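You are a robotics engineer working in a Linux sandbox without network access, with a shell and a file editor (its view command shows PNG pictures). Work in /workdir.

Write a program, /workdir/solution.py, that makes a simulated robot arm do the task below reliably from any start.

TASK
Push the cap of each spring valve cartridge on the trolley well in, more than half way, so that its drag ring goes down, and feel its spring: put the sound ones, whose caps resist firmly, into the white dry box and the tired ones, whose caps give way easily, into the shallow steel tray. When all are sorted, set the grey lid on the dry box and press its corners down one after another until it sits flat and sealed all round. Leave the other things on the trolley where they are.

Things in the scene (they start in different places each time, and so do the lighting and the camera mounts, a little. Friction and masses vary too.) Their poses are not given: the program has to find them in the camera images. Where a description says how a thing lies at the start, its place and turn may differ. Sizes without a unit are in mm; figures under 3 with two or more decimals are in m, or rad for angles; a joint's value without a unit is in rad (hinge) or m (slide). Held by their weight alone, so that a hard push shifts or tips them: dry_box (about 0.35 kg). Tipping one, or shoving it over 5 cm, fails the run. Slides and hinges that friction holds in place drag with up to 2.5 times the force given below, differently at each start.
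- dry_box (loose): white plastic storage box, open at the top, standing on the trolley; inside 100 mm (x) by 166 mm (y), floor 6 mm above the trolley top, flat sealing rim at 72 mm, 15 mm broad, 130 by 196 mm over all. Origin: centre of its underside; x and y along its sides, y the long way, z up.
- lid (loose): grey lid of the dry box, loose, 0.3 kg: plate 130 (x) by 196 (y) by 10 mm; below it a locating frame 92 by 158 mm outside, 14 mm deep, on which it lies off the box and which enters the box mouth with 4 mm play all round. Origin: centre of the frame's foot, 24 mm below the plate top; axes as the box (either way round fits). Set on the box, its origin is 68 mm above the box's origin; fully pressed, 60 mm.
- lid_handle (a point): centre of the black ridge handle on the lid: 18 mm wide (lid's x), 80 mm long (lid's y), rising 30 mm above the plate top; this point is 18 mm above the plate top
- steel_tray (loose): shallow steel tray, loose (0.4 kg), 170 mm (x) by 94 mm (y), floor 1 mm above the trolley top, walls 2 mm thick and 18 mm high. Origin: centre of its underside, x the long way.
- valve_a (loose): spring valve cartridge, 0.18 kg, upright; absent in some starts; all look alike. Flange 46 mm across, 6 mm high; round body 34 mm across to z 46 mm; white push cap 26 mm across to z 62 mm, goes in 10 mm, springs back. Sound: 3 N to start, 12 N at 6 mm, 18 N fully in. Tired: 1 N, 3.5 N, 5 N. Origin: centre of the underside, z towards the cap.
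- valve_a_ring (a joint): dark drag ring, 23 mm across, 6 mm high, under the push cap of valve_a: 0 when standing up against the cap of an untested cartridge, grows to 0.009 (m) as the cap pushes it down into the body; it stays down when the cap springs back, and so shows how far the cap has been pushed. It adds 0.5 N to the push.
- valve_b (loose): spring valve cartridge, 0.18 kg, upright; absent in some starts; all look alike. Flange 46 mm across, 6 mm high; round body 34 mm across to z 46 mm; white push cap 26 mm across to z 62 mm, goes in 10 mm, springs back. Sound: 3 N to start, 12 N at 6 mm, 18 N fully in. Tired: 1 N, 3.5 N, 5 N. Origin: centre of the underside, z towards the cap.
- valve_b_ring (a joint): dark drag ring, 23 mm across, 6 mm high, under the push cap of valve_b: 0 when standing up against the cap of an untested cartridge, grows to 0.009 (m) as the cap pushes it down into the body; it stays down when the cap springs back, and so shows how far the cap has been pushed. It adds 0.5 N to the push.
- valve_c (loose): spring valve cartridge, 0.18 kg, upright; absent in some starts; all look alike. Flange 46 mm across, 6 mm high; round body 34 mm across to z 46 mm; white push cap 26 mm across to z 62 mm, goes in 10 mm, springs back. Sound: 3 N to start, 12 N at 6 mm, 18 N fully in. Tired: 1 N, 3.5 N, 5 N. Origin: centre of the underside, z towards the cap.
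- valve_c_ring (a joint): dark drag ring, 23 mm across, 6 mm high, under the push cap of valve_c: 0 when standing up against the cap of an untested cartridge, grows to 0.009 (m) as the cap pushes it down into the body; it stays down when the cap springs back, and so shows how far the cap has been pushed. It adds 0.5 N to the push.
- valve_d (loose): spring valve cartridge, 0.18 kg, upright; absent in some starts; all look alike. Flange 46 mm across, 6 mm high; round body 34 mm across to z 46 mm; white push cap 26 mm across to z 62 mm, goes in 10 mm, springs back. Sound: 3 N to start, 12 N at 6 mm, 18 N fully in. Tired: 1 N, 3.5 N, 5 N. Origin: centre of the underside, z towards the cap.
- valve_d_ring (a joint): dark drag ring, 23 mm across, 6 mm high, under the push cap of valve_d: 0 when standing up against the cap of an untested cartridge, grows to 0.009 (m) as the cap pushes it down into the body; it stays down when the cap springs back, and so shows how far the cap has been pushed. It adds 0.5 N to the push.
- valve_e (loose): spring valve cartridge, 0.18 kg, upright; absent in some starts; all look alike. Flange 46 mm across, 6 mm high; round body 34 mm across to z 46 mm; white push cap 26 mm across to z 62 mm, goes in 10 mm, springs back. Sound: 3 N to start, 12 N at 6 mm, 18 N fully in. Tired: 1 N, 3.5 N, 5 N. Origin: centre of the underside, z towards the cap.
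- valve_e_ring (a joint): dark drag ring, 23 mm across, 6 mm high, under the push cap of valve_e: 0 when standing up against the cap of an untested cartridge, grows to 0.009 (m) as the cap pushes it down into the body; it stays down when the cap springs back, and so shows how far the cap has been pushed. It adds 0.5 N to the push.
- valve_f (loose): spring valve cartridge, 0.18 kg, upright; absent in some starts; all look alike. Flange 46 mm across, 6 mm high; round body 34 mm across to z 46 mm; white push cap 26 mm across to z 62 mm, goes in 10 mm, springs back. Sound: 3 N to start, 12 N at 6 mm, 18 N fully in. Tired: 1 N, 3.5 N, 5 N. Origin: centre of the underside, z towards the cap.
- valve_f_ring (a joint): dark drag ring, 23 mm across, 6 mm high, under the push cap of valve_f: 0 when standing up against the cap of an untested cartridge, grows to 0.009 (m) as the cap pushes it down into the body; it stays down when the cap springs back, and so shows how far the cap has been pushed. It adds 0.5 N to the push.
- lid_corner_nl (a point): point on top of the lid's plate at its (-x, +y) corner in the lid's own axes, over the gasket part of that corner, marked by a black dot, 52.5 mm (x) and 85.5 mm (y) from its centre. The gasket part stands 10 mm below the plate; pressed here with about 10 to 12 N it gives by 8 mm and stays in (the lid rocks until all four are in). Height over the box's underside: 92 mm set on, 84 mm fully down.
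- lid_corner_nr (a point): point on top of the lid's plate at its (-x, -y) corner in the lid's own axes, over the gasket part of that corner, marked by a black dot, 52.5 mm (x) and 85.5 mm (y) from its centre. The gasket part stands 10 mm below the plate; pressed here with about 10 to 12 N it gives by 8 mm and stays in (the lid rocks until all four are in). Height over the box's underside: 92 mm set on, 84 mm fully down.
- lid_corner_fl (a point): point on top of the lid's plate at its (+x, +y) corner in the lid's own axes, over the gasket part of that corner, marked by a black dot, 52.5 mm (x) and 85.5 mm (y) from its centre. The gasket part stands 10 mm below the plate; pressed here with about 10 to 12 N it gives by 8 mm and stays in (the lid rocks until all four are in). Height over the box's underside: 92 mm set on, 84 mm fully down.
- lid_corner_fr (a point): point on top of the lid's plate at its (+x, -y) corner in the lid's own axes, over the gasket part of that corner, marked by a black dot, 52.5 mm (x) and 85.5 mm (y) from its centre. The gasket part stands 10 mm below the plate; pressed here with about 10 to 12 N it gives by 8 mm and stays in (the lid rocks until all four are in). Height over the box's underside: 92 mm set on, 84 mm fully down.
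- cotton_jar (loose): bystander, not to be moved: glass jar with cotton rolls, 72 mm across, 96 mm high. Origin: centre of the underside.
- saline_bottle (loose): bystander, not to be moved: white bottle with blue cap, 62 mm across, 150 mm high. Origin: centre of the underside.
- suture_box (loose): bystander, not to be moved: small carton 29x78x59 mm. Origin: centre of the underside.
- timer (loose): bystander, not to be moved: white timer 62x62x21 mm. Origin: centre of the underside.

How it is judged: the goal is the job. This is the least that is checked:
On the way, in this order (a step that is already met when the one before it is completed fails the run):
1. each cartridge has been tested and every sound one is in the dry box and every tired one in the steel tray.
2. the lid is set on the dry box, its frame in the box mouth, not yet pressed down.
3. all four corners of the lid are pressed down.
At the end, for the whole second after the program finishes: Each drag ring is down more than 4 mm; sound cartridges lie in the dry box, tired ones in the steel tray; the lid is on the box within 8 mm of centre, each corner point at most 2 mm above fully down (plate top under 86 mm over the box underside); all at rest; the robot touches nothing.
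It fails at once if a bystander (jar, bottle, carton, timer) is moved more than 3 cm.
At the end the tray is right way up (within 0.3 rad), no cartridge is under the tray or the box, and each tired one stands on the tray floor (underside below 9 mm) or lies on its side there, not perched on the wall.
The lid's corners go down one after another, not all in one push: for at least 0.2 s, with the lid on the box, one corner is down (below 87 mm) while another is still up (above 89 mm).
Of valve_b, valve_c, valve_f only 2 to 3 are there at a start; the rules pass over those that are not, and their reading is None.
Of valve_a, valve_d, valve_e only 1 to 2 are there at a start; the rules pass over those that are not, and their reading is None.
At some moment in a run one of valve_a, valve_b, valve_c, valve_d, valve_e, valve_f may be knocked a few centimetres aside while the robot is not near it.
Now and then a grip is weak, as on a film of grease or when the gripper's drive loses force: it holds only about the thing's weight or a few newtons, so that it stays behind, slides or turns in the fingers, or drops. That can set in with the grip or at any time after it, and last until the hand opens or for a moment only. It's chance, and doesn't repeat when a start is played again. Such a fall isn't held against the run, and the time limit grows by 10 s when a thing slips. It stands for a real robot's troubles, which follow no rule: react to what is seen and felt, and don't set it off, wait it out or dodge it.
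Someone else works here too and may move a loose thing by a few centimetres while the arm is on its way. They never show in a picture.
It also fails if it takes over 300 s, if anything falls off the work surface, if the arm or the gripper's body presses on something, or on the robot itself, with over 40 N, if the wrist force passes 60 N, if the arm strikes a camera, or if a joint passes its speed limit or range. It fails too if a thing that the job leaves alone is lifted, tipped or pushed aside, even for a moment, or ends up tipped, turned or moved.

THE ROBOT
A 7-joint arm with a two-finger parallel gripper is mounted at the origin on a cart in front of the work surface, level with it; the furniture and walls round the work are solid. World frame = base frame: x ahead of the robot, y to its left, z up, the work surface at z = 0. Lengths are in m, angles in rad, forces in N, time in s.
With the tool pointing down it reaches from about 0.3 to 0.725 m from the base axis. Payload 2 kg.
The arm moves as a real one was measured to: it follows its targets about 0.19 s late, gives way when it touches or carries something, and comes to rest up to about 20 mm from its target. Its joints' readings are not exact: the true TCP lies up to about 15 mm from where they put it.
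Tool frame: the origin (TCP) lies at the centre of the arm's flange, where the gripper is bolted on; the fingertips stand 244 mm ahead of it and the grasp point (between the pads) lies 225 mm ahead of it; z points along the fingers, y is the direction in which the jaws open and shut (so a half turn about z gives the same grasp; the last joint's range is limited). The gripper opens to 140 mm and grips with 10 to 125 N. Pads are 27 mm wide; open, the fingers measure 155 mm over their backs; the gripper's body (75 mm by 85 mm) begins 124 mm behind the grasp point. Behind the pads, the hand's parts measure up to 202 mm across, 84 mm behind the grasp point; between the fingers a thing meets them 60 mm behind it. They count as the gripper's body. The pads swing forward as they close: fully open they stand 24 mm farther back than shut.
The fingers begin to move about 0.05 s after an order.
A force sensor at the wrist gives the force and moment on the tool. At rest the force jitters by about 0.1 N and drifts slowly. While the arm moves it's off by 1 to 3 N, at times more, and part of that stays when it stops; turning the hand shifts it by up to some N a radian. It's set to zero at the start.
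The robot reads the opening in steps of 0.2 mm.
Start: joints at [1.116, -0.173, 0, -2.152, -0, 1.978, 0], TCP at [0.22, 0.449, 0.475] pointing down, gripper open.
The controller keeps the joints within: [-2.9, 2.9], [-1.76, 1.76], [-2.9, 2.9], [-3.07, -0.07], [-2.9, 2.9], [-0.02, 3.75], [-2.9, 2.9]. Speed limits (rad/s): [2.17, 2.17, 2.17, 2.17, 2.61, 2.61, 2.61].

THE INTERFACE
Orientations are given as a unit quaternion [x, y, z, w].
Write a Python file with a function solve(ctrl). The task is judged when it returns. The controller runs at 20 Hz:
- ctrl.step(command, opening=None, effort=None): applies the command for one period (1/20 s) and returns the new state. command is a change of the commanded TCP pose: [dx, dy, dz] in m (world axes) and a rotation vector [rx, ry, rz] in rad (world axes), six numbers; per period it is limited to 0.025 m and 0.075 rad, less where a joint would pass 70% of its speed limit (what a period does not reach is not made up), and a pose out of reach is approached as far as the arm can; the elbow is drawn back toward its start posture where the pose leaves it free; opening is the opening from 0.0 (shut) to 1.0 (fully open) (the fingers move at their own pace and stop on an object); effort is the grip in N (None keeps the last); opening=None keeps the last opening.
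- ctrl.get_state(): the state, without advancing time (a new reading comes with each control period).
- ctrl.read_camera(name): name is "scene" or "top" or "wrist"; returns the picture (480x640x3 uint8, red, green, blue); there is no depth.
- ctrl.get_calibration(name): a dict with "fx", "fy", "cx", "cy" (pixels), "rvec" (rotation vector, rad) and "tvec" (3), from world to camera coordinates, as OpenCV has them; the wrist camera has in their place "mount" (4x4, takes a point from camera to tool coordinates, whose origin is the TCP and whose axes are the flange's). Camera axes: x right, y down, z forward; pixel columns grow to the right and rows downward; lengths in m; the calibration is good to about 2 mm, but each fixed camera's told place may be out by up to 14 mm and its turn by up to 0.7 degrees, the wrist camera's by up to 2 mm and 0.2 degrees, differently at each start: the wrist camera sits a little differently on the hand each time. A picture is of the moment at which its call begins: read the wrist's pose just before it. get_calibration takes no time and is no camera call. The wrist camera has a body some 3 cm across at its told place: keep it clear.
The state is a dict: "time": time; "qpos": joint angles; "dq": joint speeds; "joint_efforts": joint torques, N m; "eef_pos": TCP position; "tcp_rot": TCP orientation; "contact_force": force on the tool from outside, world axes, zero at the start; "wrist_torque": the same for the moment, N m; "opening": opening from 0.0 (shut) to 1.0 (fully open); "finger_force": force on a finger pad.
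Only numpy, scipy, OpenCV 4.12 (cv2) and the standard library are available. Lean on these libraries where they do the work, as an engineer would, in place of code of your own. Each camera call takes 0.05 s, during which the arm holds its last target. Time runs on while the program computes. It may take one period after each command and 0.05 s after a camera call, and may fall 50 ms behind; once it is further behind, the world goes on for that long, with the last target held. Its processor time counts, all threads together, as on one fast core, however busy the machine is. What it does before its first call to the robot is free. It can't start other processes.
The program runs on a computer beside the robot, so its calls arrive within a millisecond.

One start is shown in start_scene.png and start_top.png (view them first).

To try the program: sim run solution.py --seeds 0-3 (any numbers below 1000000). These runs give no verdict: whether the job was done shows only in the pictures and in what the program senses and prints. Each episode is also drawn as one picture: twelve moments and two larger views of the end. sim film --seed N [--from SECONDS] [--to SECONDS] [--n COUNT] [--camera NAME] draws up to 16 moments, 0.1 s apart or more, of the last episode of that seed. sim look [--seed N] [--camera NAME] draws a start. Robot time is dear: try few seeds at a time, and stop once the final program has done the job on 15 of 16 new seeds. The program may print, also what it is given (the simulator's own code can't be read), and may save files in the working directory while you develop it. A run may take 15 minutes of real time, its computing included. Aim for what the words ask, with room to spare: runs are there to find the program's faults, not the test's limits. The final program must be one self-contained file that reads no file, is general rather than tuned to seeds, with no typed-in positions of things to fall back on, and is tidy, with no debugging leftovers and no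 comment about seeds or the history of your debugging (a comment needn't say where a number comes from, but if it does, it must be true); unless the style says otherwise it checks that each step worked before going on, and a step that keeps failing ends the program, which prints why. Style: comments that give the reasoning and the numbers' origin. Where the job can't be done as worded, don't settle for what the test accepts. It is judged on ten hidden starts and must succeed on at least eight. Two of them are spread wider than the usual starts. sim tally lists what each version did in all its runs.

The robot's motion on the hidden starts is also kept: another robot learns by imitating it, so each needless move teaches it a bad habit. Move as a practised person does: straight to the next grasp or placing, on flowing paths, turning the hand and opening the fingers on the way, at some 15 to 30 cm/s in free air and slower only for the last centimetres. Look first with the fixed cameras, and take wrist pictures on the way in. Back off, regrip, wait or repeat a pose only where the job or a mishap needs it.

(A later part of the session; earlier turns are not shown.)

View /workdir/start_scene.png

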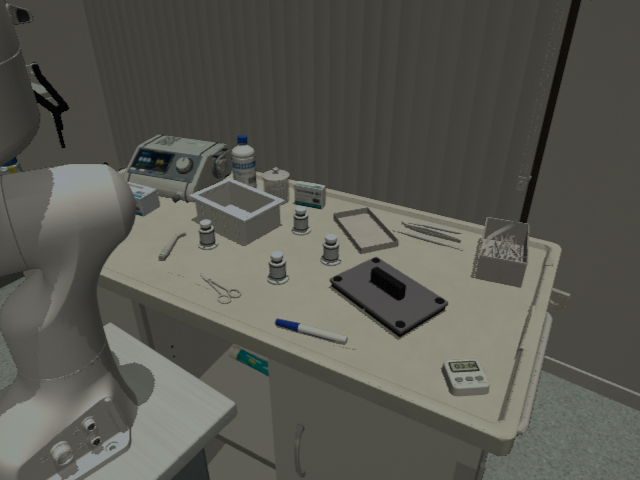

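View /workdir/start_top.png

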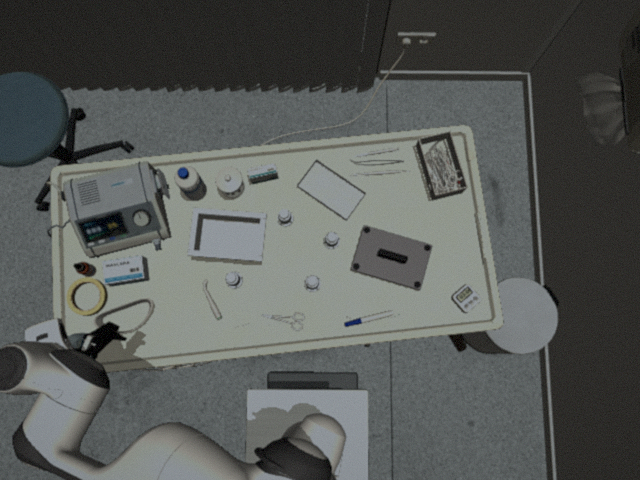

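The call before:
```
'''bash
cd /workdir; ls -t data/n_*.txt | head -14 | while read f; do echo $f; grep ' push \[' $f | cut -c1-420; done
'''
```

```text
data/n_086be.txt
4.80 push [ 425.8  115.    67.  1495.4] 87.9/0.0 86.9/-0.2 86.3/0.3 85.4/0.8 83.8/0.8 81.7/0.8 79.1/0.6 76.0/0.4 72.8/0.1 69.7/0.6 66.7/2.3 64.2/3.8 62.0/4.6 60.2/5.4 58.4/25.5 58.6/14.5 lat [-4.4 -1.3 14.5]
11.95 push [ 548.6 -125.    67.8  317.3] 99.4/0.0 96.1/0.2 94.2/0.5 91.8/0.4 88.5/0.9 84.7/0.9 80.6/0.1 76.5/-0.1 72.5/0.5 68.8/5.1 66.7/8.1 66.1/9.3 65.9/10.4 lat [-2.3 -0.1 10.4]
19.00 push [ 392.3 -180.    75.6 1495.4] 97.4/0.0 94.7/-0.5 93.1/-0.7 91.4/-0.2 89.2/-0.2 86.3/0.0 83.1/0.1 79.6/0.0 76.1/0.0 72.6/-0.6 69.3/-0.6 66.4/5.2 64.9/7.6 64.2/9.3 63.7/9.8 63.2/10.8 62.4/12.3 61.1/13.9 59.6/15.7 58.4/35.8 lat [-6.2  3.1 35.8]
26.05 push [ 562.5   58.8   70.5 1691.7] 97.3/0.0 95.6/-0.4 94.1/0.0 92.2/-0.0 89.7/0.0 86.7/0.3 83.5/0.6 80.1/-0.1 76.7/-0.1 73.3/-0.1 70.0/-0.3 67.5/5.5 66.5/7.5 66.3/8.7 65.9/8.8 65.4/9.7 64.5/11.0 63.3/12.6 61.9/14.6 60.4/16.5 59.9/21.1 59.8/23.8 lat [-4.4 -0.7 23.8]
32.75 push [ 474.   -18.7   70.8 1495.4] 94.2/0.0 91.8/-0.5 90.8/0.2 89.6/0.5 87.5/0.7 84.7/0.4 81.2/0.6 77.4/-0.2 73.5/-0.3 69.8/0.0 66.5/2.7 64.0/3.4 62.1/4.1 60.3/4.6 59.1/22.4 59.2/16.5 lat [-4.4  1.5 16.5]
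46.62 push [ 622.2   20.   100.5 1477.2] 136.7/0.0 132.9/-0.2 129.3/-0.1 125.6/-0.3 121.8/-0.1 118.1/-0.2 114.5/-0.3 110.9/-0.2 107.5/-0.7 104.3/-0.5 101.1/-0.3 99.6/8.9 99.6/8.4 99.5/9.9 99.4/11.5 99.3/12.1 98.8/12.6 98.0/13.5 96.7/14.6 95.0/14.9 93.5/27.0 93.6/24.9 lat [-4.  -0.7 24.9]
48.92 push [ 713.8   11.9  100.5 1477.2] 115.3/0.0 113.9/-1.4 113.6/-0.5 113.5/0.1 112.9/-0.5 111.9/-0.5 110.6/-0.4 108.8/-0.2 106.4/0.1 103.6/-0.4 100.9/7.8 100.2/6.9 100.2/7.7 100.0/8.1 99.6/9.1 98.6/9.8 97.0/10.6 94.8/10.8 94.2/17.7 94.1/20.9 lat [-4.5  0.7 20.9]
51.42 push [ 699.9 -145.5  100.5 1477.2] 123.0/0.0 121.9/-0.2 120.6/0.3 118.8/0.3 116.4/-0.1 113.8/-0.1 111.1/0.4 108.1/0.3 105.0/0.0 101.9/6.5 100.9/6.8 100.9/7.6 100.8/8.3 100.5/8.8 99.8/9.7 98.7/10.7 97.1/12.1 95.1/12.8 94.3/17.1 94.2/20.9 lat [-2.9  0.3 20.9]
53.62 push [ 608.2 -137.3  100.5 1477.2] 120.4/0.0 119.2/-0.6 118.2/-0.3 117.1/-0.0 115.5/-0.7 113.5/-0.3 111.2/-0.5 108.5/-0.4 105.6/-0.1 102.4/-0.2 99.6/6.2 98.8/6.4 98.5/6.7 98.0/7.1 97.1/7.6 95.7/8.6 93.5/9.5 92.1/19.1 92.1/19.3 lat [-3.   1.7 19.3]
data/n_dc4ff.txt
4.39 push [ 496.1   60.5   65.7 1506.3] 88.7/0.0 83.0/-0.2 81.3/-0.1 79.8/-0.2 78.0/-0.3 76.3/-0.0 74.3/0.5 71.8/0.2 69.0/0.3 66.4/2.2 64.4/3.4 62.6/4.1 60.9/5.0 59.2/18.3 59.3/13.3 lat [-4.4 -0.5 13.3]
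10.74 push [ 631.6 -196.6   70.5 1506.3] 87.1/0.0 85.0/0.1 84.1/0.3 82.9/0.6 81.2/0.6 79.1/0.4 76.6/0.5 73.6/0.5 70.5/2.7 67.7/3.2 65.6/4.3 63.8/4.6 62.0/5.8 61.8/8.5 61.6/14.6 lat [-3.3  1.1 14.6]
17.84 push [ 563.6    6.7   71.6 1506.3] 90.4/0.0 89.3/0.7 89.0/0.1 88.0/1.4 86.0/0.4 83.5/0.2 80.7/0.3 77.5/0.6 74.2/0.0 70.7/-0.5 67.8/5.2 66.5/7.6 66.2/9.4 65.7/9.1 65.0/10.4 64.1/11.9 63.1/13.0 62.0/14.6 60.9/16.5 59.9/30.0 59.9/26.9 lat [-3.4  0.6 26.9]
24.19 push [ 457.5  -28.3   69.2 1506.3] 98.4/0.0 96.8/1.1 94.6/0.4 91.8/0.8 88.5/0.6 84.8/0.6 81.0/0.6 77.2/0.4 73.5/0.3 69.9/0.2 66.8/6.0 65.1/8.4 64.4/9.8 64.1/10.4 63.7/11.3 63.0/12.3 61.8/13.9 60.4/15.6 58.8/26.4 58.8/26.9 lat [-5.4  0.1 26.9]
38.17 push [ 463.9  -96.7   99.4 1493.5] 140.6/0.0 137.2/0.4 133.3/-0.2 129.1/-0.1 124.6/-0.5 120.3/-0.7 116.2/-0.8 112.3/-0.6 108.6/-0.8 105.2/-0.5 102.0/-0.2 98.9/-0.3 97.7/9.7 97.7/9.1 97.6/12.2 97.4/11.7 97.1/12.8 96.4/13.5 95.3/14.5 93.7/15.6 92.1/32.8 92.1/27.4 lat [-6.   0.4 27.4]
40.37 push [ 555.7 -103.4   99.4 1493.5] 116.2/0.0 114.4/-0.8 113.5/-0.8 112.8/-0.5 111.8/-1.0 110.8/-0.3 109.5/-0.0 107.6/-0.2 105.3/-0.6 102.5/-0.4 99.6/7.1 98.1/7.0 97.9/7.0 97.7/7.7 97.1/8.6 96.0/9.6 94.2/10.5 92.3/29.3 92.3/21.9 lat [-5.4  1.2 21.9]
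42.82 push [ 544.1 -261.    99.4 1493.5] 121.1/0.0 120.5/0.5 119.7/0.8 118.2/0.7 116.3/0.5 114.1/0.4 111.3/0.5 108.2/0.8 104.9/0.6 101.5/0.3 99.4/7.4 99.1/7.1 98.9/8.6 98.7/9.1 98.2/10.1 97.2/10.7 95.7/11.8 93.9/13.2 93.0/20.0 92.9/22.3 lat [-3.2  2.  22.3]
45.02 push [ 452.3 -254.2   99.4 1493.5] 120.0/0.0 119.4/-0.4 118.7/0.2 117.5/0.6 115.7/0.0 113.5/-0.0 110.9/0.1 108.0/-0.4 104.8/-0.2 101.5/-0.3 98.6/5.9 97.4/7.1 96.8/7.4 96.1/7.8 95.1/7.9 93.6/8.6 91.3/9.7 90.9/18.5 90.8/21.9 lat [-3.9  1.9 21.9]
data/n_f8ba7.txt
4.94 push [ 490.8   56.6   68.8 1570.2] 92.0/0.0 87.1/-0.3 85.8/-0.2 84.4/-0.3 82.8/-0.2 81.1/-0.0 79.2/0.0 76.9/0.2 74.2/-0.3 71.2/0.5 68.2/3.5 66.1/7.1 65.1/8.9 64.5/10.0 64.0/11.1 63.4/11.6 62.3/13.4 60.9/15.2 59.4/17.2 59.0/25.1 58.8/30.2 lat [-5.5 -0.7 30.2]
12.04 push [ 543.4 -137.    71.3 1570.2] 93.2/0.0 90.9/0.1 88.9/-0.1 86.7/0.1 84.3/0.0 81.7/0.4 78.9/0.2 76.0/-0.3 73.0/-0.5 69.9/0.8 67.6/5.2 66.6/7.1 66.4/8.4 66.1/8.7 65.5/9.5 64.6/11.1 63.3/12.7 61.8/14.8 60.3/16.9 60.0/21.3 59.9/24.8 lat [-3.9  0.3 24.8]
19.19 push [ 469.3 -116.2   71.4 1570.2] 96.3/0.0 91.6/-0.3 90.0/-0.3 88.4/0.2 86.2/0.6 83.4/-0.0 80.1/-0.1 76.7/-0.2 73.1/-0.1 69.6/-0.9 66.5/2.4 64.1/3.4 62.2/4.1 60.6/4.7 59.2/23.3 59.4/12.7 lat [-2.9  0.4 12.7]
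26.29 push [ 446.8   -5.8   68.8 1570.2] 86.5/0.0 85.8/0.0 85.2/0.2 84.3/0.3 82.6/0.2 80.4/0.2 77.8/0.1 74.8/-0.4 71.6/-0.2 68.2/2.2 65.8/6.6 64.6/8.7 64.1/9.7 63.8/10.5 63.3/11.2 62.3/12.6 60.9/14.8 59.3/17.0 58.8/26.0 58.6/28.9 lat [-5.9  0.3 28.9]
39.18 push [ 496.9 -213.3  100.6 1554.1] 141.0/0.0 137.8/0.1 134.1/0.5 129.9/-0.0 125.3/-0.1 120.8/-0.3 116.5/-0.5 112.3/-0.6 108.4/-0.2 104.8/-0.6 101.4/-0.6 98.8/11.1 98.7/7.4 98.6/10.9 98.5/12.1 98.3/12.9 97.8/13.4 96.9/14.0 95.6/14.7 94.0/15.4 92.8/27.1 92.8/25.6 lat [-3.9  1.7 25.6]
41.43 push [ 588.8 -215.1  100.6 1554.1] 116.2/0.0 114.8/-1.3 114.3/-0.7 113.9/-0.5 113.0/-0.8 111.9/-0.7 110.3/-0.2 108.2/-0.4 105.6/-0.8 102.7/-0.8 99.8/7.6 99.0/6.8 98.9/7.2 98.7/7.8 98.2/8.9 97.1/9.5 95.3/10.1 93.1/26.5 93.0/20.3 lat [-5.1  1.7 20.3]
43.88 push [ 585.9 -373.   100.6 1554.1] 120.3/0.0 120.6/0.4 120.7/1.6 119.7/1.0 117.9/0.7 115.5/0.9 112.5/0.8 109.1/0.3 105.5/1.0 101.8/7.6 100.2/8.1 100.1/8.0 100.0/9.3 99.8/9.7 99.1/10.6 98.0/11.5 96.4/12.5 94.4/14.0 94.1/19.6 94.0/22.2 lat [-2.4  2.3 22.2]
46.08 push [ 493.9 -371.3  100.6 1554.1] 119.9/0.0 118.7/-0.7 117.8/-0.4 116.7/0.2 114.9/-0.6 113.0/-0.2 110.7/-0.1 108.0/-0.2 105.0/-0.2 101.9/-0.4 99.5/5.9 98.8/6.5 98.5/6.9 98.0/7.5 97.0/7.9 95.5/8.6 93.3/9.3 92.1/18.2 92.0/20.0 lat [-2.1  2.7 20. ]
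data/n_2652e.txt
4.30 push [ 404.5  153.1   69.8 1611.7] 92.9/0.0 87.5/-0.1 85.8/0.4 84.1/0.8 82.3/0.5 80.7/0.6 78.8/0.4 76.8/0.6 74.6/0.3 72.3/0.1 69.8/0.2 67.1/2.4 64.7/3.3 62.4/4.0 60.4/5.1 58.3/20.8 58.6/13.2 lat [-4.3 -2.3 13.2]
10.90 push [ 448.7   31.6   68.6 1611.7] 88.1/0.0 86.5/-0.2 85.2/-0.1 83.8/1.0 81.9/1.1 79.6/0.7 76.9/0.8 73.9/0.5 70.7/0.3 67.5/4.6 65.4/7.9 64.4/9.8 63.8/10.7 63.3/11.3 62.7/12.7 61.6/13.9 60.2/16.2 58.6/28.1 58.6/28.6 lat [-6.3 -0.3 28.6]
18.75 push [ 450.3 -155.6   70.6 1611.7] 89.6/0.0 87.7/0.3 86.7/0.8 85.4/1.0 83.3/0.9 81.0/1.0 78.5/0.8 75.6/0.1 72.5/0.4 69.5/0.4 66.8/6.4 65.4/8.5 64.8/10.0 64.4/10.5 63.9/11.5 63.1/12.9 61.9/14.2 60.4/16.3 58.9/34.6 lat [-4.9  2.7 34.6]
26.15 push [494.  -38.9  68.6 433.6] 92.9/0.0 89.4/-0.6 87.7/0.0 85.9/0.7 83.4/0.6 80.5/0.9 77.2/0.2 73.8/-0.3 70.3/-0.5 67.1/2.3 64.5/2.8 62.5/3.7 60.9/4.6 59.3/22.7 59.5/11.5 lat [-3.1 -0.1 11.5]
39.02 push [ 533.8 -279.8  101.8 1596.6] 140.1/0.0 136.2/0.7 132.1/0.4 128.0/0.1 124.1/-0.2 120.4/-0.1 116.8/-0.2 113.2/-0.3 109.7/-0.1 106.3/-0.1 103.1/-0.2 100.1/11.5 99.5/5.9 99.4/8.0 99.4/10.0 99.2/12.1 98.8/12.9 98.0/13.4 96.9/14.2 95.4/14.8 93.6/28.9 93.5/23.8 lat [-4.1  1.5 23.8]
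41.33 push [ 625.7 -277.   101.8 1596.6] 117.6/0.0 116.4/-1.3 116.0/-0.5 115.8/0.1 115.1/-0.4 114.1/-0.1 112.7/0.1 110.7/-0.4 108.2/-0.7 105.3/-0.3 102.1/-0.2 100.0/6.8 99.8/6.3 99.6/7.9 99.3/8.4 98.5/8.9 97.2/9.7 95.4/10.6 93.8/21.6 93.8/20.4 lat [-4.   1.7 20.4]
43.83 push [ 630.5 -434.9  101.8 1596.6] 122.7/0.0 123.1/0.9 123.1/1.3 122.0/1.3 119.8/0.0 117.1/0.3 114.0/0.5 110.8/0.7 107.4/0.9 103.9/0.2 101.7/7.6 101.5/6.6 101.4/8.4 101.2/8.9 100.7/9.6 99.6/10.5 98.1/11.8 96.2/13.0 95.0/19.1 94.9/20.4 lat [-2.   1.9 20.4]
46.12 push [ 538.6 -437.7  101.8 1596.6] 119.7/0.0 119.8/-0.7 119.9/0.1 119.4/0.7 118.0/0.6 116.0/0.5 113.5/0.0 110.6/-0.1 107.3/-0.2 103.9/-0.8 100.8/5.3 99.7/6.0 99.3/6.4 98.8/7.1 98.0/7.8 96.6/8.3 94.6/8.8 93.0/21.0 93.0/18.9 lat [-2.8  2.1 18.9]
data/n_32b8c.txt
3.92 push [ 460.4   33.5   63.5 1511.1] 101.0/0.0 91.9/0.1 87.6/-0.6 83.6/-0.3 79.7/-0.6 76.2/-0.5 72.9/-0.5 69.9/-0.4 67.2/4.0 65.5/7.1 64.6/8.9 63.9/9.8 63.3/10.8 62.5/12.2 61.3/13.9 59.9/15.9 58.4/31.6 lat [-5.  -0.6 31.6]
10.57 push [ 464.9  -49.9   67.2 1511.1] 86.4/0.0 84.7/0.1 83.9/0.5 82.6/0.3 80.4/0.5 77.4/0.5 74.0/-0.5 70.3/-0.4 67.0/5.3 64.9/8.3 63.9/10.1 63.5/10.8 63.2/11.5 62.5/12.4 61.4/14.1 59.9/16.6 58.7/34.5 lat [-7.1 -0.3 34.5]
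18.32 push [ 544.4 -140.6   69.8 1511.1] 88.1/0.0 86.6/0.1 85.4/0.1 84.1/0.3 82.6/0.3 80.6/1.1 78.2/0.3 75.4/0.5 72.2/0.6 69.0/4.6 67.1/7.7 66.5/9.0 66.3/9.5 66.0/10.3 65.3/11.7 64.1/13.0 62.6/14.9 61.1/17.0 59.9/31.9 lat [-5.3  1.  31.9]
26.18 push [ 432.7 -164.2   70.4 1511.1] 86.5/0.0 84.7/-0.5 83.4/0.1 82.3/0.5 81.0/0.5 79.6/0.3 77.8/0.3 75.7/0.2 73.4/0.6 70.7/0.3 67.8/2.0 65.1/3.4 62.9/4.1 60.9/5.2 59.0/17.6 59.2/11.1 lat [-3.   0.3 11.1]
39.23 push [ 485.   304.2   99.1 1492.2] 137.1/0.0 132.9/-0.8 128.4/-0.7 123.9/-0.9 119.4/-1.2 115.4/-1.2 111.8/-1.0 108.5/-0.8 105.5/-0.7 102.6/-0.9 99.9/0.0 99.0/6.9 98.9/8.3 98.9/10.0 98.7/11.2 98.5/11.5 98.0/12.4 97.1/13.5 95.8/14.5 94.2/15.7 93.0/25.0 93.0/25.8 lat [-3.9 -1.7 25.8]
41.48 push [ 576.7  297.    99.1 1492.2] 115.4/0.0 113.9/-1.0 113.4/-0.8 113.0/0.0 112.1/-0.5 111.1/0.2 109.7/-0.1 107.6/0.0 105.1/0.3 102.2/-0.3 99.7/7.3 99.1/6.8 99.0/7.4 98.7/7.8 98.1/8.6 96.9/9.6 95.1/10.2 93.1/29.9 93.1/21.0 lat [-4.3 -1.7 21. ]
43.92 push [ 564.4  139.5   99.1 1492.2] 121.8/0.0 121.3/0.3 120.3/0.8 118.8/0.3 116.8/0.8 114.3/0.8 111.5/0.8 108.4/0.8 105.0/0.2 101.6/0.6 99.1/8.5 98.6/7.9 98.4/8.6 98.2/9.5 97.7/10.4 96.7/11.3 95.2/12.5 93.2/13.5 92.6/19.6 92.5/22.4 lat [-2.6 -1.  22.4]
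46.12 push [ 472.7  146.7   99.1 1492.2] 119.8/0.0 119.4/-0.4 118.8/0.2 117.7/0.2 115.9/0.4 113.6/0.2 110.9/-0.5 107.9/-0.2 104.7/0.3 101.4/-0.2 98.3/5.9 96.9/6.9 96.3/7.0 95.6/7.5 94.6/8.4 93.0/8.9 90.8/9.9 90.5/21.4 90.5/20.9 lat [-4.2 -1.4 20.9]
data/n_29563.txt
3.85 push [ 470.8   88.4   62.9 1458.1] 92.2/0.0 84.8/-0.0 81.7/-0.1 79.1/0.2 76.5/0.3 74.2/0.2 71.9/0.2 69.3/0.5 66.9/5.3 65.5/7.4 64.9/8.5 64.4/9.3 63.9/10.5 63.0/12.3 61.7/14.2 60.2/16.4 58.7/31.7 lat [-4.7 -1.3 31.7]
11.00 push [ 637.5 -165.5   70.8 1458.1] 91.6/0.0 89.2/0.3 86.7/-0.3 84.3/0.0 81.7/-0.7 79.3/-0.4 76.7/-0.1 74.1/-0.1 71.2/0.9 68.7/2.2 66.7/4.1 65.1/4.6 63.7/5.0 62.3/5.6 61.7/11.1 61.6/14.7 lat [-2.9  0.7 14.7]
17.65 push [ 423.7  -79.9   71.4 1458.1] 93.5/0.0 90.9/0.1 89.6/0.8 88.0/0.2 85.8/0.2 83.1/-0.2 79.9/-0.4 76.5/0.1 73.1/0.0 69.7/-0.0 66.7/5.2 65.0/7.6 64.2/9.4 63.6/10.0 63.1/10.9 62.4/11.8 61.2/13.5 59.7/15.5 58.4/36.6 lat [-6.9  2.3 36.6]
34.55 push [ 545.  -390.3  101.2 1447. ] 128.3/0.0 125.7/-0.7 123.4/-0.1 121.1/0.1 118.7/-0.0 116.4/0.1 113.8/0.2 111.1/-0.1 108.3/-0.1 105.3/0.1 102.3/5.4 101.3/7.4 101.2/8.8 101.1/10.4 101.0/11.5 100.8/12.4 100.2/13.3 99.1/14.0 97.6/15.1 95.8/15.7 95.1/22.7 95.0/24.5 lat [-3.   1.3 24.5]
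37.35 push [ 565.7 -233.7  101.2 1447. ] 125.7/0.0 124.9/0.7 123.9/0.5 122.3/0.7 120.3/0.5 118.0/0.3 115.4/0.0 112.4/-0.1 109.1/0.4 105.8/0.4 104.0/8.0 104.0/7.6 104.0/10.0 103.8/12.0 103.7/13.3 103.6/15.1 103.4/17.5 103.3/20.0 103.1/22.2 103.0/24.2 102.9/25.2 100.6/10.8 94.8/18.3 93.5/28.7 93.4/35.0 lat [-6.7  3.3 35. ]
40.30 push [ 656.9 -245.8  101.2 1447. ] 115.2/0.0 114.9/-0.7 115.5/-0.3 115.9/0.3 115.7/-0.1 114.9/0.2 113.4/0.6 111.2/0.5 108.4/0.3 106.5/7.0 106.4/7.0 106.3/8.3 106.2/10.0 106.0/12.0 105.8/12.9 105.4/14.8 105.1/17.6 104.9/20.2 104.8/21.8 104.7/23.4 104.6/25.1 104.5/27.1 104.3/29.1 104.2/30.7 104.1/32.0 104.1/33.0 104.0/34.2 103.9/35.0 103.9/36.2 103.8/37.0 103.7/38.2 lat [-0.7  0.7 38.2]
54.01 push [ 531.3 -394.2  101.2 1438.1] 136.8/0.0 133.7/0.1 130.6/-0.5 127.1/-0.3 123.3/-0.5 119.4/-0.5 115.7/-0.6 112.1/-0.5 108.6/-0.5 105.3/-0.8 102.2/-0.4 99.2/-0.5 96.3/-0.6 94.1/15.8 94.3/6.1 94.2/8.0 94.1/9.9 94.0/12.4 93.8/14.9 93.7/17.2 93.6/19.0 93.5/21.4 93.4/23.8 93.2/26.3 93.1/28.3 93.0/30.1 92.9/31.3 92.9/32.3 92.8/33.4 92.7/34.5 92.7/35.4 92.6/36.3 92.6/37.4 92.5/38.1 lat [-2.   1.8 38.1]
57.26 push [ 552.2 -237.7  101.2 1438.1] 125.4/0.0 124.7/0.7 123.5/0.5 122.0/0.7 119.9/1.1 117.6/1.3 114.9/0.5 111.8/1.1 108.6/1.0 105.3/1.0 101.9/0.2 98.5/-0.4 95.3/0.3 93.2/17.0 93.5/7.7 93.4/10.1 93.3/12.3 93.2/13.8 93.1/16.6 92.9/18.9 92.8/21.5 92.7/23.3 92.6/25.8 92.5/28.0 92.4/30.4 92.3/31.5 92.3/33.1 92.2/34.1 92.1/35.2 92.0/36.9 92.0/37.4 91.9/38.4 lat [-2.3  1.  38.4]
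59.71 push [ 642.6 -249.4  101.2 1438.1] 116.5/0.0 115.0/-1.2 114.6/-0.7 114.4/-0.3 113.8/-0.4 112.9/0.2 111.6/0.2 109.7/0.2 107.3/-0.0 104.5/-0.4 101.4/-0.1 99.7/7.4 99.5/6.6 99.4/8.7 99.2/8.8 98.6/9.6 97.6/10.4 96.1/12.0 94.3/13.4 93.7/19.3 93.6/21.8 lat [-3.4  1.8 21.8]
62.16 push [ 621.6 -405.9  101.2 1438.1] 122.1/0.0 122.3/0.7 122.2/1.2 121.1/0.8 119.3/0.7 116.8/0.3 113.8/0.3 110.5/-0.1 107.0/-0.1 103.4/0.0 100.6/6.0 99.5/5.9 99.1/6.7 98.6/7.1 97.7/7.5 96.3/8.3 94.4/9.4 93.8/14.5 93.7/18.7 lat [-3.2  3.1 18.7]
data/n_5b8d5.txt
3.30 push [ 402.5  161.8   56.3 1684. ] 89.4/0.0 85.8/-1.0 82.8/0.2 79.9/-0.3 76.8/-0.3 73.8/-0.1 70.7/-0.1 67.6/2.3 65.6/6.0 64.5/7.9 63.9/9.2 63.4/9.5 62.6/10.8 61.5/12.6 60.0/14.8 58.4/16.8 58.3/26.1 lat [-5.9 -3.1 26.1]
10.15 push [ 449.5   95.8   69.4 2665.8] 101.6/0.0 99.0/-0.2 96.4/0.4 93.2/-0.5 89.7/-0.5 86.0/-0.3 82.3/-0.1 78.7/-0.3 75.3/-0.1 72.0/-0.2 68.8/0.3 66.4/6.0 65.3/7.6 65.0/8.6 64.5/8.9 63.9/10.1 62.9/11.9 61.6/13.4 60.0/15.9 58.7/35.5 lat [-6.6 -1.7 35.5]
16.95 push [ 453.4   11.    70.4 1684. ] 97.2/0.0 92.2/-0.8 90.4/-0.0 88.4/0.3 85.7/0.4 82.4/0.3 78.8/0.1 75.1/0.0 71.3/-0.3 67.7/1.9 64.8/3.7 62.6/4.4 60.8/5.4 59.1/8.7 59.1/11.5 lat [-2.4 -0.4 11.5]
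23.80 push [ 518.   -39.6   70.2 1684. ] 90.2/0.0 88.4/-0.2 86.8/-0.4 85.4/0.1 83.7/0.1 81.7/0.5 79.3/-0.0 76.5/-0.1 73.4/-0.1 70.1/-0.1 67.3/5.9 66.0/7.9 65.7/9.0 65.4/9.2 64.9/10.2 64.1/11.2 62.8/13.1 61.3/15.0 59.8/17.2 59.5/22.2 lat [-5.1 -0.6 22.2]
54.85 push [ 513.7  253.3  101.3 1660.4] 127.7/0.0 125.4/-0.3 123.3/0.4 121.1/0.4 118.7/0.7 116.2/0.4 113.5/0.4 110.6/0.7 107.5/0.6 104.4/0.6 101.3/0.2 99.4/11.0 99.3/10.0 99.2/12.0 99.0/11.9 98.7/12.2 98.1/12.8 97.1/13.5 95.6/13.8 93.5/15.2 93.1/24.4 93.0/26.3 lat [-4.2 -1.7 26.3]
57.65 push [ 615.3  262.   101.3 1660.4] 117.7/0.0 116.0/-1.2 115.3/-0.5 114.9/0.2 114.0/0.4 112.9/-0.2 111.5/-0.1 109.6/0.4 107.3/0.3 105.2/5.3 104.9/6.5 104.8/9.5 104.7/10.7 104.6/12.0 104.5/13.7 104.4/15.3 104.2/17.5 104.0/19.4 103.9/21.3 103.7/23.0 103.4/25.0 103.2/26.2 102.8/27.3 102.2/27.9 101.3/27.8 99.4/25.2 95.7/21.4 88.8/14.4 78.9/16.4 69.4/15.0 lat [13.6  2.3 15. ]
68.75 push [ 510.1  253.8  101.3 1658.6] 136.6/0.0 133.2/-0.3 129.8/-0.2 126.1/-0.4 122.2/-0.4 118.4/-0.6 114.7/-0.8 111.2/-0.8 107.8/-0.8 104.5/-0.2 103.5/8.0 103.6/9.0 103.5/10.4 103.3/13.0 103.2/14.4 103.1/16.4 102.9/18.7 102.8/21.7 102.6/23.8 102.5/26.4 102.3/28.1 102.2/30.7 102.0/33.3 101.8/35.4 101.6/37.2 101.4/38.5 101.2/39.4 100.9/40.6 100.7/41.7 100.4/42.6 100.0/43.5 99.5/44.1 98.4/33.3 95.5/17.1 90.5/93.7 l
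71.40 push [ 611.7  262.6  101.3 1658.6] 117.9/0.0 116.7/-1.5 116.2/-0.6 115.7/-0.5 114.6/-0.4 113.1/-0.7 111.3/-0.4 109.2/0.1 106.7/2.0 105.0/6.1 104.4/6.3 104.3/7.7 104.1/8.5 104.0/10.0 103.7/10.9 103.1/12.6 102.2/13.1 100.8/13.5 98.8/12.8 95.9/11.3 91.8/9.2 86.1/5.5 78.4/6.4 70.6/6.3 lat [8.1 5.8 6.3]
data/n_58e0e.txt
4.03 push [ 496.1   61.4   58.3 1435.8] 96.6/0.0 92.7/-0.4 89.2/0.2 85.5/-0.7 81.7/0.1 78.1/0.1 74.7/0.2 71.4/0.4 68.2/3.4 66.0/7.4 65.0/8.7 64.6/9.9 64.2/10.6 63.6/11.6 62.5/13.2 61.2/14.8 59.7/17.3 59.0/27.6 58.9/28.6 lat [-5.5 -0.3 28.6]
11.08 push [ 541.3  -31.2   67.8 -135. ] 101.7/0.0 95.4/-0.4 92.4/-0.4 89.1/0.0 85.5/-0.2 81.7/0.1 77.8/-0.5 74.0/-0.7 70.4/-0.4 67.2/2.2 64.8/3.2 63.1/4.1 61.6/4.7 60.1/9.0 60.2/9.0 59.9/15.4 lat [-3.7  0.1 15.4]
18.28 push [ 446.4 -122.5   69.7 1435.8] 92.2/0.0 88.8/0.2 87.4/0.2 85.8/0.3 83.8/0.4 81.2/0.2 78.0/0.4 74.5/0.2 71.0/0.5 67.5/2.3 64.8/3.7 62.6/4.6 60.8/5.1 59.0/7.0 59.0/12.5 lat [-3.7  0.2 12.5]
26.48 push [ 600.  -262.1   69.4  650.4] 87.4/0.0 86.3/-0.0 85.5/-0.3 84.6/0.1 83.3/0.1 81.4/0.7 78.8/0.5 75.8/0.4 72.5/0.2 69.5/5.2 68.1/7.3 67.8/8.2 67.6/8.7 67.2/9.0 66.4/10.4 65.2/12.1 63.8/14.1 62.4/15.8 61.2/28.2 61.2/25.7 lat [-3.5  1.5 25.7]
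39.83 push [ 595.   -78.9  100.4 1417.5] 134.6/0.0 130.9/-0.5 127.5/-0.5 124.4/-0.3 121.2/0.0 118.0/-0.3 114.8/-0.2 111.5/0.3 108.2/0.3 104.9/-0.1 101.6/-0.5 99.2/8.6 99.1/7.3 98.9/9.6 98.8/9.9 98.5/11.2 97.8/11.7 96.7/12.5 95.3/13.6 93.5/14.4 92.9/22.1 92.8/23.9 lat [-3.8  0.4 23.9]
42.33 push [ 620.4   83.1  100.4 1417.5] 123.6/0.0 123.1/0.7 122.3/1.4 120.9/0.9 119.0/1.1 116.7/1.1 114.0/0.5 110.9/1.0 107.6/0.9 104.2/0.6 100.8/0.8 98.9/7.9 98.8/8.2 98.6/9.0 98.3/9.2 97.5/10.0 96.3/11.0 94.4/11.4 92.8/25.6 92.8/22.2 lat [-4.7 -1.  22.2]
44.58 push [ 721.1   67.3  100.4 1417.5] 116.3/0.0 114.5/-2.4 113.9/-1.2 113.6/-0.6 113.0/-1.1 111.8/-1.4 110.4/-1.1 108.7/-1.0 106.5/-1.3 103.9/-1.1 101.6/6.1 101.1/5.8 101.0/6.5 100.8/7.1 100.2/8.1 99.1/8.7 97.4/9.6 95.2/11.1 94.0/17.3 94.0/20.5 lat [-3.3 -0.2 20.5]
46.98 push [ 695.8  -94.7  100.4 1417.5] 123.4/0.0 123.1/0.6 122.3/0.5 120.7/0.5 118.5/0.2 116.0/0.6 113.2/1.1 110.0/0.2 106.6/-0.4 103.1/-0.3 100.4/6.1 99.5/6.4 99.0/7.0 98.3/7.2 97.2/7.7 95.6/8.5 93.4/13.5 93.1/20.5 lat [-7.2  1.2 20.5]
data/n_b85c9.txt
3.67 push [ 389.7  113.2   65.4 1498.6] 93.7/0.0 88.6/-0.0 86.6/0.0 84.6/0.7 82.0/0.9 78.9/0.6 75.6/0.1 72.3/0.8 69.0/0.3 66.1/5.8 64.4/8.2 63.4/10.0 62.7/11.0 61.9/11.9 61.0/13.9 59.8/15.5 58.3/17.6 58.0/27.7 57.9/28.4 lat [-4.1 -1.8 28.4]
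11.32 push [ 428.8 -110.3   68.8 1498.6] 88.2/0.0 87.0/0.1 85.9/-0.1 84.3/0.5 81.8/0.8 78.8/1.1 75.4/0.4 71.8/-0.2 68.2/1.3 65.3/3.0 62.8/3.8 60.8/5.3 58.9/18.4 59.1/10.8 lat [-2.7  0.4 10.8]
17.62 push [ 594.6    3.2   69.1 1498.6] 87.1/0.0 85.5/-0.4 84.7/-0.2 83.3/0.4 81.2/0.5 78.5/0.7 75.4/0.2 72.1/0.2 68.7/1.7 65.9/3.5 63.7/4.3 62.1/5.0 60.6/17.6 60.7/10.8 lat [-2.2 -0.3 10.8]
23.97 push [ 532.5  -43.    71.1 1498.6] 93.7/0.0 90.3/-0.5 88.4/0.1 86.5/-0.5 84.2/0.1 81.6/-0.1 78.5/-0.2 75.1/-0.3 71.5/-0.5 68.2/4.9 66.3/7.1 65.7/8.6 65.5/9.1 65.2/9.8 64.5/10.7 63.2/12.8 61.7/14.5 60.0/16.8 59.8/20.2 lat [-4.5  0.2 20.2]
32.42 push [ 507.4   56.7   69.5 1498.6] 88.2/0.0 86.4/-0.6 85.0/-0.4 83.6/-0.0 82.0/0.2 80.2/0.2 78.1/-0.1 75.7/-0.1 73.1/0.1 70.4/0.1 67.6/5.3 66.0/7.4 65.4/9.0 65.0/9.5 64.6/10.2 63.8/11.5 62.6/13.7 61.1/15.3 59.5/17.3 59.3/23.0 lat [-4.6  0.1 23. ]
52.02 push [ 518.5 -271.1  101.2 1479.4] 142.6/0.0 138.8/0.0 134.6/-0.0 130.2/-0.3 125.7/-0.4 121.4/-0.7 117.2/-0.4 113.2/0.0 109.4/0.0 105.9/-0.5 102.6/-0.8 99.6/10.8 99.1/6.8 99.0/8.8 98.9/10.6 98.7/11.5 98.1/12.4 97.1/12.8 95.7/13.3 93.9/13.9 92.8/23.7 92.8/24.0 lat [-3.4  1.6 24. ]
54.33 push [ 620.1 -280.   101.2 1479.4] 117.4/0.0 115.9/-2.0 115.3/-1.0 114.9/-0.4 114.0/-0.1 112.8/-0.5 111.3/-0.2 109.4/-0.1 106.9/-0.5 104.1/-1.0 101.1/6.5 99.8/6.3 99.7/6.6 99.4/7.3 99.0/8.1 98.0/9.0 96.4/9.7 94.2/10.5 93.8/17.8 93.6/20.1 lat [-4.   1.7 20.1]
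56.77 push [ 605.8 -443.3  101.2 1479.4] 122.3/0.0 122.6/-0.3 122.5/0.7 121.3/0.9 119.1/0.7 116.4/0.0 113.3/-0.1 109.9/0.0 106.5/0.0 102.9/6.4 101.3/7.1 101.2/7.3 101.0/8.1 100.7/8.9 99.9/9.6 98.6/10.5 96.7/11.2 94.7/22.0 94.5/19.0 lat [-3.1  2.5 19. ]
59.02 push [ 504.2 -434.4  101.2 1479.4] 120.6/0.0 120.1/-0.0 119.7/0.5 118.8/1.1 117.1/0.7 114.9/0.1 112.4/0.3 109.6/0.4 106.6/0.4 103.3/-0.0 100.4/6.2 99.5/6.4 99.0/7.3 98.4/7.0 97.5/7.9 96.0/8.3 93.8/9.1 92.7/16.0 92.6/18.6 lat [-1.9  3.1 18.6]
data/n_a248a.txt
4.01 push [ 478.3   69.8   64.4 1524.2] 91.6/0.0 88.8/-0.0 86.5/0.4 84.2/0.6 81.9/0.4 79.6/0.4 77.1/0.9 74.4/1.0 71.5/0.5 68.4/1.7 66.1/6.7 64.9/8.5 64.2/9.7 63.8/10.7 63.2/12.0 62.2/13.3 61.0/15.3 59.5/17.0 58.8/27.6 58.7/28.9 lat [-5.4 -1.1 28.9]
11.61 push [ 416.  -229.1   69.9  346.1] 102.1/0.0 95.2/0.2 92.0/0.6 88.7/-0.1 85.3/-0.4 81.8/-0.2 78.2/-0.2 74.7/0.1 71.3/0.2 68.0/1.2 65.4/2.2 63.4/3.5 61.7/4.2 60.2/5.2 59.1/24.5 59.2/16.9 lat [-4.1  2.7 16.9]
18.86 push [ 630.5 -131.    71.4 1524.2] 91.1/0.0 87.4/0.0 85.8/-0.3 84.1/-0.2 81.9/-0.2 79.7/0.0 77.2/0.8 74.5/-0.1 71.8/-0.1 69.1/2.3 67.0/3.3 65.3/4.3 63.9/4.6 62.4/4.9 61.1/20.3 61.2/13.8 lat [-3.1  2.2 13.8]
26.16 push [ 556.7  105.5   71.4 1524.2] 82.5/0.0 80.6/-0.3 80.5/0.0 80.0/0.9 78.8/0.0 77.3/0.6 75.5/0.2 73.3/-0.3 70.9/0.5 68.7/4.6 67.5/6.5 67.0/7.6 66.6/8.2 66.0/8.9 65.0/10.7 63.6/12.4 62.2/14.4 60.7/16.3 59.9/26.6 59.9/24.1 lat [-3.1 -0.5 24.1]
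33.96 push [ 540.3 -145.5   71.3 1524.2] 96.6/0.0 92.0/-0.6 89.9/-0.2 87.7/0.2 85.1/-0.2 82.1/-0.4 78.9/-0.1 75.6/-0.2 72.2/-0.8 69.0/3.6 67.0/6.6 66.4/8.0 66.1/8.5 65.8/9.3 65.1/10.6 64.0/11.9 62.5/13.6 61.0/15.6 59.8/30.7 lat [-4.9  1.3 30.7]
48.06 push [ 480.4 -237.4  100.1 1507.2] 145.4/0.0 142.2/-0.1 138.3/-0.2 133.6/-0.7 128.6/-0.8 123.7/-1.4 119.1/-1.6 114.8/-1.1 110.7/-1.3 107.1/-1.2 103.7/-1.0 100.6/-0.9 98.5/8.4 98.4/7.3 98.3/9.5 98.2/9.9 97.9/10.7 97.3/11.5 96.2/12.6 94.6/13.1 92.5/18.4 92.3/23.0 lat [-5.1  1.8 23. ]
50.26 push [ 582.2 -243.6  100.1 1507.2] 117.3/0.0 115.4/-1.5 114.6/-0.7 114.0/0.0 113.1/-0.1 112.0/-0.3 110.6/0.2 108.8/0.0 106.5/0.1 103.7/-0.3 100.7/4.3 99.1/6.7 98.9/7.4 98.7/7.8 98.1/8.8 97.1/9.2 95.5/10.0 93.3/15.6 93.0/19.6 lat [-4.8  1.7 19.6]
52.66 push [ 572.2 -407.3  100.1 1507.2] 120.9/0.0 121.2/0.4 121.2/1.4 120.2/1.0 118.3/0.9 115.8/0.7 112.9/0.8 109.6/0.3 106.1/0.5 102.5/3.8 100.5/7.2 100.2/7.6 100.1/8.5 99.7/9.3 99.0/9.7 97.7/10.9 96.0/11.6 94.0/22.2 93.8/20.0 lat [-3.4  2.7 20. ]
54.91 push [ 470.4 -401.   100.1 1507.2] 119.7/0.0 119.1/-0.4 118.7/0.5 117.8/0.4 116.1/-0.3 114.0/-0.1 111.6/-0.4 108.7/-0.0 105.6/0.2 102.4/-0.3 99.6/6.0 98.8/7.0 98.3/7.4 97.7/7.4 96.7/7.6 95.2/8.0 93.0/9.0 92.2/16.0 92.0/19.1 lat [-2.7  2.9 19.1]
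data/n_bfb6d.txt
3.78 push [ 409.2  150.2   63.7 1431.9] 81.2/0.0 80.2/0.4 79.6/0.6 78.7/0.3 77.5/0.1 76.1/0.4 74.2/0.4 71.7/-0.0 68.9/-0.3 66.4/5.2 65.0/7.7 64.2/9.2 63.7/10.2 63.0/11.1 62.1/12.4 60.8/14.6 59.2/16.4 58.3/33.2 lat [-6.7 -3.6 33.2]
11.23 push [520.7 -37.6  67.7  57.4] 98.4/0.0 96.7/-0.6 95.3/-0.0 93.7/-0.2 91.4/-0.2 88.5/0.0 85.3/-0.2 81.8/-0.4 78.2/-0.3 74.6/-0.4 71.1/0.1 68.0/4.2 66.3/6.9 65.8/8.5 65.5/9.1 65.1/9.7 64.4/10.8 63.3/12.7 61.9/14.3 60.3/16.2 59.4/28.1 59.4/25.5 lat [-4.3  0.4 25.5]
19.08 push [ 681.2 -220.4   68.8 -138.9] 91.5/0.0 87.7/-0.4 86.2/0.0 84.4/0.3 82.1/0.1 79.4/-0.1 76.2/0.8 72.8/0.5 69.5/3.2 67.1/3.9 65.5/4.6 64.1/5.5 62.6/13.9 62.6/11.2 lat [-2.2  0.9 11.2]
27.43 push [ 448.6  -92.3   72.2 1431.9] 96.6/0.0 92.0/-0.4 90.1/-0.5 88.2/-0.0 85.8/-0.4 83.1/-0.4 80.1/-0.3 76.9/-0.2 73.7/-0.1 70.5/0.0 67.4/1.8 64.9/3.1 62.8/4.0 61.0/4.5 59.1/7.3 59.1/13.1 lat [-4.3  0.8 13.1]
41.98 push [ 564.9  -98.2  100.1 1415.2] 140.4/0.0 136.7/0.0 132.7/0.4 128.6/0.0 124.2/-0.3 119.9/-0.4 115.8/-0.4 111.9/0.0 108.2/-0.4 104.7/-0.6 101.5/-0.6 99.0/8.6 98.7/7.0 98.6/9.3 98.5/9.6 98.1/10.3 97.3/11.2 96.1/12.4 94.5/13.2 92.6/18.7 92.3/23.1 lat [-4.7  1.1 23.1]
44.48 push [ 591.5   63.6  100.1 1415.2] 122.4/0.0 121.8/0.4 120.9/0.5 119.7/0.4 117.9/0.8 115.7/0.5 112.9/0.9 109.7/0.6 106.4/0.3 103.0/0.2 99.7/7.7 98.3/7.9 98.2/8.7 97.9/8.5 97.5/9.6 96.6/10.6 95.0/11.6 92.8/11.6 92.3/21.0 92.2/23.0 lat [-4.8 -0.9 23. ]
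46.73 push [ 692.1   47.1  100.1 1415.2] 115.7/0.0 113.9/-2.5 113.2/-1.3 112.8/-0.6 112.0/-1.0 110.9/-1.2 109.5/-0.7 107.7/-0.2 105.4/-0.8 102.7/-0.7 100.7/6.6 100.4/5.9 100.3/7.2 100.1/7.7 99.5/8.5 98.4/9.6 96.7/10.4 94.6/11.8 93.7/18.4 93.7/20.6 lat [-4.6 -0.1 20.6]
49.18 push [ 665.6 -114.7  100.1 1415.2] 122.9/0.0 122.5/1.4 121.7/1.9 120.2/1.5 118.1/1.1 115.5/0.7 112.6/0.9 109.3/1.4 105.9/1.5 102.3/1.0 99.9/7.7 99.1/7.5 98.8/8.1 98.2/8.4 97.3/8.9 95.7/9.4 93.6/10.3 92.8/16.2 92.7/22.2 lat [-5.6  1.4 22.2]
data/n_d6317.txt
3.91 push [ 485.6   89.5   63.9 1465.9] 93.1/0.0 86.3/-0.2 83.9/0.4 81.9/0.6 79.8/0.7 77.4/1.3 74.6/1.3 71.4/1.0 68.1/4.0 65.9/7.4 64.8/9.6 64.3/10.4 63.8/11.3 63.2/12.5 62.2/13.6 60.8/15.2 59.2/17.5 59.0/25.0 lat [-5.4 -1.7 25. ]
11.06 push [ 573.3 -130.3   70.4 1465.9] 90.1/0.0 89.1/-0.0 88.2/0.4 86.9/0.5 85.1/0.4 82.8/0.8 80.0/0.2 76.9/0.5 73.5/0.5 70.1/1.5 67.2/3.1 65.0/4.0 63.3/4.6 61.8/5.7 60.5/21.7 60.7/14.0 lat [-3.5  0.4 14. ]
17.41 push [ 623.8  119.    72.5 1465.9] 91.3/0.0 89.8/-0.5 88.2/-0.1 86.5/0.2 84.8/-0.0 82.9/0.4 80.7/0.5 78.1/0.6 75.3/0.0 72.2/0.5 69.3/4.6 67.7/6.9 67.3/7.8 67.1/8.4 66.7/8.9 65.9/9.9 64.7/11.8 63.2/13.5 61.8/15.3 60.7/28.2 60.7/24.8 lat [-3.8 -0.  24.8]
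25.56 push [ 436.6 -152.9   72.1 1465.9] 92.3/0.0 90.9/-0.1 89.8/0.2 88.4/-0.3 86.8/-0.5 84.9/-0.0 82.5/-0.3 79.8/0.1 76.8/-0.3 73.7/-0.6 70.5/-0.4 67.3/1.5 64.7/2.4 62.4/3.3 60.6/4.4 59.0/21.9 59.2/12.0 lat [-3.3  0.1 12. ]
38.91 push [ 475.8 -419.8  100.4 1455.2] 130.4/0.0 126.8/-0.4 123.5/-0.9 120.4/-0.7 117.5/-0.3 114.8/-0.4 112.2/-0.3 109.5/-0.2 106.8/-0.4 104.0/0.3 101.1/3.6 99.8/8.4 99.8/8.9 99.6/9.5 99.4/9.9 98.8/10.7 97.7/11.5 96.2/12.9 94.4/13.6 93.0/23.3 93.0/23.6 lat [-3.5  2.1 23.6]
41.41 push [ 495.8 -257.   100.4 1455.2] 125.1/0.0 124.4/0.4 123.3/1.2 121.7/1.1 119.6/0.9 117.2/0.7 114.3/0.4 111.3/-0.0 108.0/0.1 104.6/0.6 101.3/0.6 98.5/7.9 97.6/7.8 97.5/8.3 97.1/8.8 96.4/9.2 95.2/10.2 93.3/11.3 92.0/23.3 92.0/22.7 lat [-3.9  1.9 22.7]
43.66 push [ 597.  -269.5  100.4 1455.2] 117.4/0.0 115.5/-1.9 114.7/-1.3 114.1/-1.1 113.3/-1.1 112.1/-1.5 110.8/-1.0 109.0/-0.4 106.7/-0.8 104.0/-0.7 101.0/6.1 99.9/6.5 99.8/6.6 99.6/7.3 99.2/8.2 98.3/9.1 96.8/9.6 94.9/10.6 93.2/24.2 93.2/22.1 lat [-3.6  2.7 22.1]
46.06 push [ 577.  -432.3  100.4 1455.2] 121.5/0.0 121.6/0.6 121.5/1.4 120.4/0.8 118.3/0.6 115.8/0.7 112.8/0.7 109.5/0.3 106.1/-0.1 102.5/5.2 100.4/6.1 99.6/6.1 99.1/6.8 98.4/7.2 97.2/7.9 95.3/8.7 93.3/25.7 93.3/18.6 lat [-3.1  2.9 18.6]
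data/n_dc4d6.txt
4.29 push [ 527.1   75.    69.7 1647.7] 84.3/0.0 83.1/0.0 82.4/-0.0 81.9/0.6 80.8/0.9 79.0/0.3 76.9/0.4 74.7/0.4 72.4/0.4 69.9/0.1 67.8/5.6 66.7/7.2 66.1/8.6 65.7/9.3 65.0/10.2 64.0/11.7 62.7/13.3 61.2/15.6 59.8/18.1 59.6/24.7 lat [-5.8 -1.5 24.7]
19.02 push [ 466.6 -252.3   72.6 2040.4] 101.3/0.0 98.1/-0.6 96.7/-0.4 95.1/0.2 92.8/0.3 89.9/0.8 86.5/0.1 82.8/-0.1 79.2/-0.3 75.7/-0.1 72.3/-0.2 69.1/3.3 67.0/6.2 66.3/7.5 66.1/8.3 65.8/9.0 65.0/10.4 63.8/12.2 62.2/14.1 60.6/16.5 59.5/30.1 lat [-4.4  3.6 30.1]
26.37 push [ 675.8 -183.1   72.2 1647.7] 88.1/0.0 86.3/-0.6 85.2/-0.4 84.1/-0.2 82.9/-0.0 81.3/-0.1 79.4/-0.3 77.1/-0.6 74.4/-0.1 71.4/1.0 68.8/2.3 66.7/2.8 65.0/3.7 63.6/4.8 62.1/14.4 62.2/9.4 62.0/13.5 lat [-2.4  0.3 13.5]
38.30 push [ 518.7 -129.7   73.9 2040.4] 92.6/0.0 91.4/-0.3 90.3/0.1 88.9/-0.2 87.2/0.1 85.2/-0.1 82.8/-0.5 80.1/-0.8 77.2/-0.4 74.1/-0.5 71.0/-0.5 68.1/4.4 66.5/6.8 66.0/8.2 65.7/9.0 65.2/9.6 64.4/10.9 63.2/12.5 61.7/14.2 60.2/16.4 59.7/22.2 59.6/24.0 lat [-3.4  3.1 24. ]
49.83 push [ 437.7 -112.1   71.4 1647.7] 99.3/0.0 94.1/0.1 91.8/-0.1 89.5/0.7 86.7/0.7 83.5/0.9 80.0/0.4 76.3/0.4 72.8/0.2 69.3/0.4 66.2/3.0 63.6/3.3 61.5/4.9 59.5/5.3 59.1/12.7 58.9/18.3 lat [-4.1  1.8 18.3]
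69.55 push [ 524.9 -271.6  101.1 1635.3] 140.0/0.0 136.1/-0.5 132.0/-0.2 127.9/-0.2 123.9/-0.9 120.2/-0.8 116.6/-1.0 113.1/-0.3 109.6/-0.1 106.3/-1.1 103.0/-1.1 100.0/9.6 99.2/6.9 99.1/8.2 99.1/10.0 98.9/11.0 98.3/11.5 97.3/12.3 95.9/13.0 94.1/13.5 92.8/24.3 92.8/23.4 lat [-3.4  1.8 23.4]
71.85 push [ 626.7 -265.4  101.1 1635.3] 118.1/0.0 116.6/-2.2 116.1/-1.4 115.7/-0.5 114.8/-0.1 113.6/-0.3 112.2/0.0 110.3/-0.1 107.9/0.1 105.0/0.0 101.9/-0.4 99.8/6.5 99.5/6.6 99.4/7.7 99.1/8.0 98.3/8.6 97.0/9.4 95.1/9.6 93.6/19.9 93.6/20.2 lat [-4.4  1.5 20.2]
74.30 push [ 636.6 -429.1  101.1 1635.3] 122.4/0.0 122.7/0.4 122.7/1.5 121.5/1.6 119.1/0.3 116.2/0.8 113.0/0.3 109.7/0.4 106.4/0.3 103.0/6.5 101.5/7.4 101.3/7.4 101.1/8.6 100.8/9.5 100.0/10.1 98.5/11.1 96.6/11.9 94.7/27.4 94.7/20.4 lat [-1.9  2.  20.4]
76.60 push [ 534.8 -435.3  101.1 1635.3] 120.3/0.0 119.9/-0.6 119.6/-0.3 118.7/0.2 117.0/-0.6 114.8/-0.4 112.3/0.2 109.5/0.1 106.4/-0.2 103.2/-0.3 100.5/5.3 99.7/5.5 99.3/6.6 98.7/6.6 97.7/7.3 96.1/7.5 93.9/8.5 93.1/14.1 93.0/17.4 lat [-2.6  2.8 17.4]
data/n_072f1.txt
3.79 push [ 425.9   93.7   64.8 1653.1] 88.6/0.0 86.4/0.2 85.2/0.5 83.9/0.9 81.9/0.7 79.6/0.6 76.8/0.4 73.7/-0.1 70.5/0.2 67.4/3.8 65.3/7.3 64.1/9.5 63.3/10.2 62.8/11.7 62.0/12.7 61.0/14.1 59.6/16.4 58.1/37.2 lat [-6.1 -1.6 37.2]
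24.64 push [ 505.7   83.2   69.5 1653.1] 90.1/0.0 87.5/0.1 86.2/-0.2 84.7/0.5 82.3/0.7 79.4/0.5 76.1/-0.2 72.6/0.3 69.0/2.3 66.4/6.1 65.2/7.8 64.8/9.1 64.6/9.6 64.1/10.4 63.2/12.0 62.0/14.5 60.7/16.3 59.4/29.7 59.4/26.7 lat [-4.5 -0.3 26.7]
43.66 push [ 493.2 -139.7   72.5 1653.1] 93.1/0.0 90.0/-0.1 88.7/0.5 87.2/0.2 85.2/0.5 82.5/-0.2 79.4/0.5 76.0/-0.2 72.5/0.2 69.1/3.2 66.6/6.9 65.5/8.8 65.0/9.5 64.7/9.9 64.1/10.9 63.2/12.1 61.8/14.1 60.2/16.1 59.4/26.6 59.3/26.7 lat [-4.1  2.  26.7]
```

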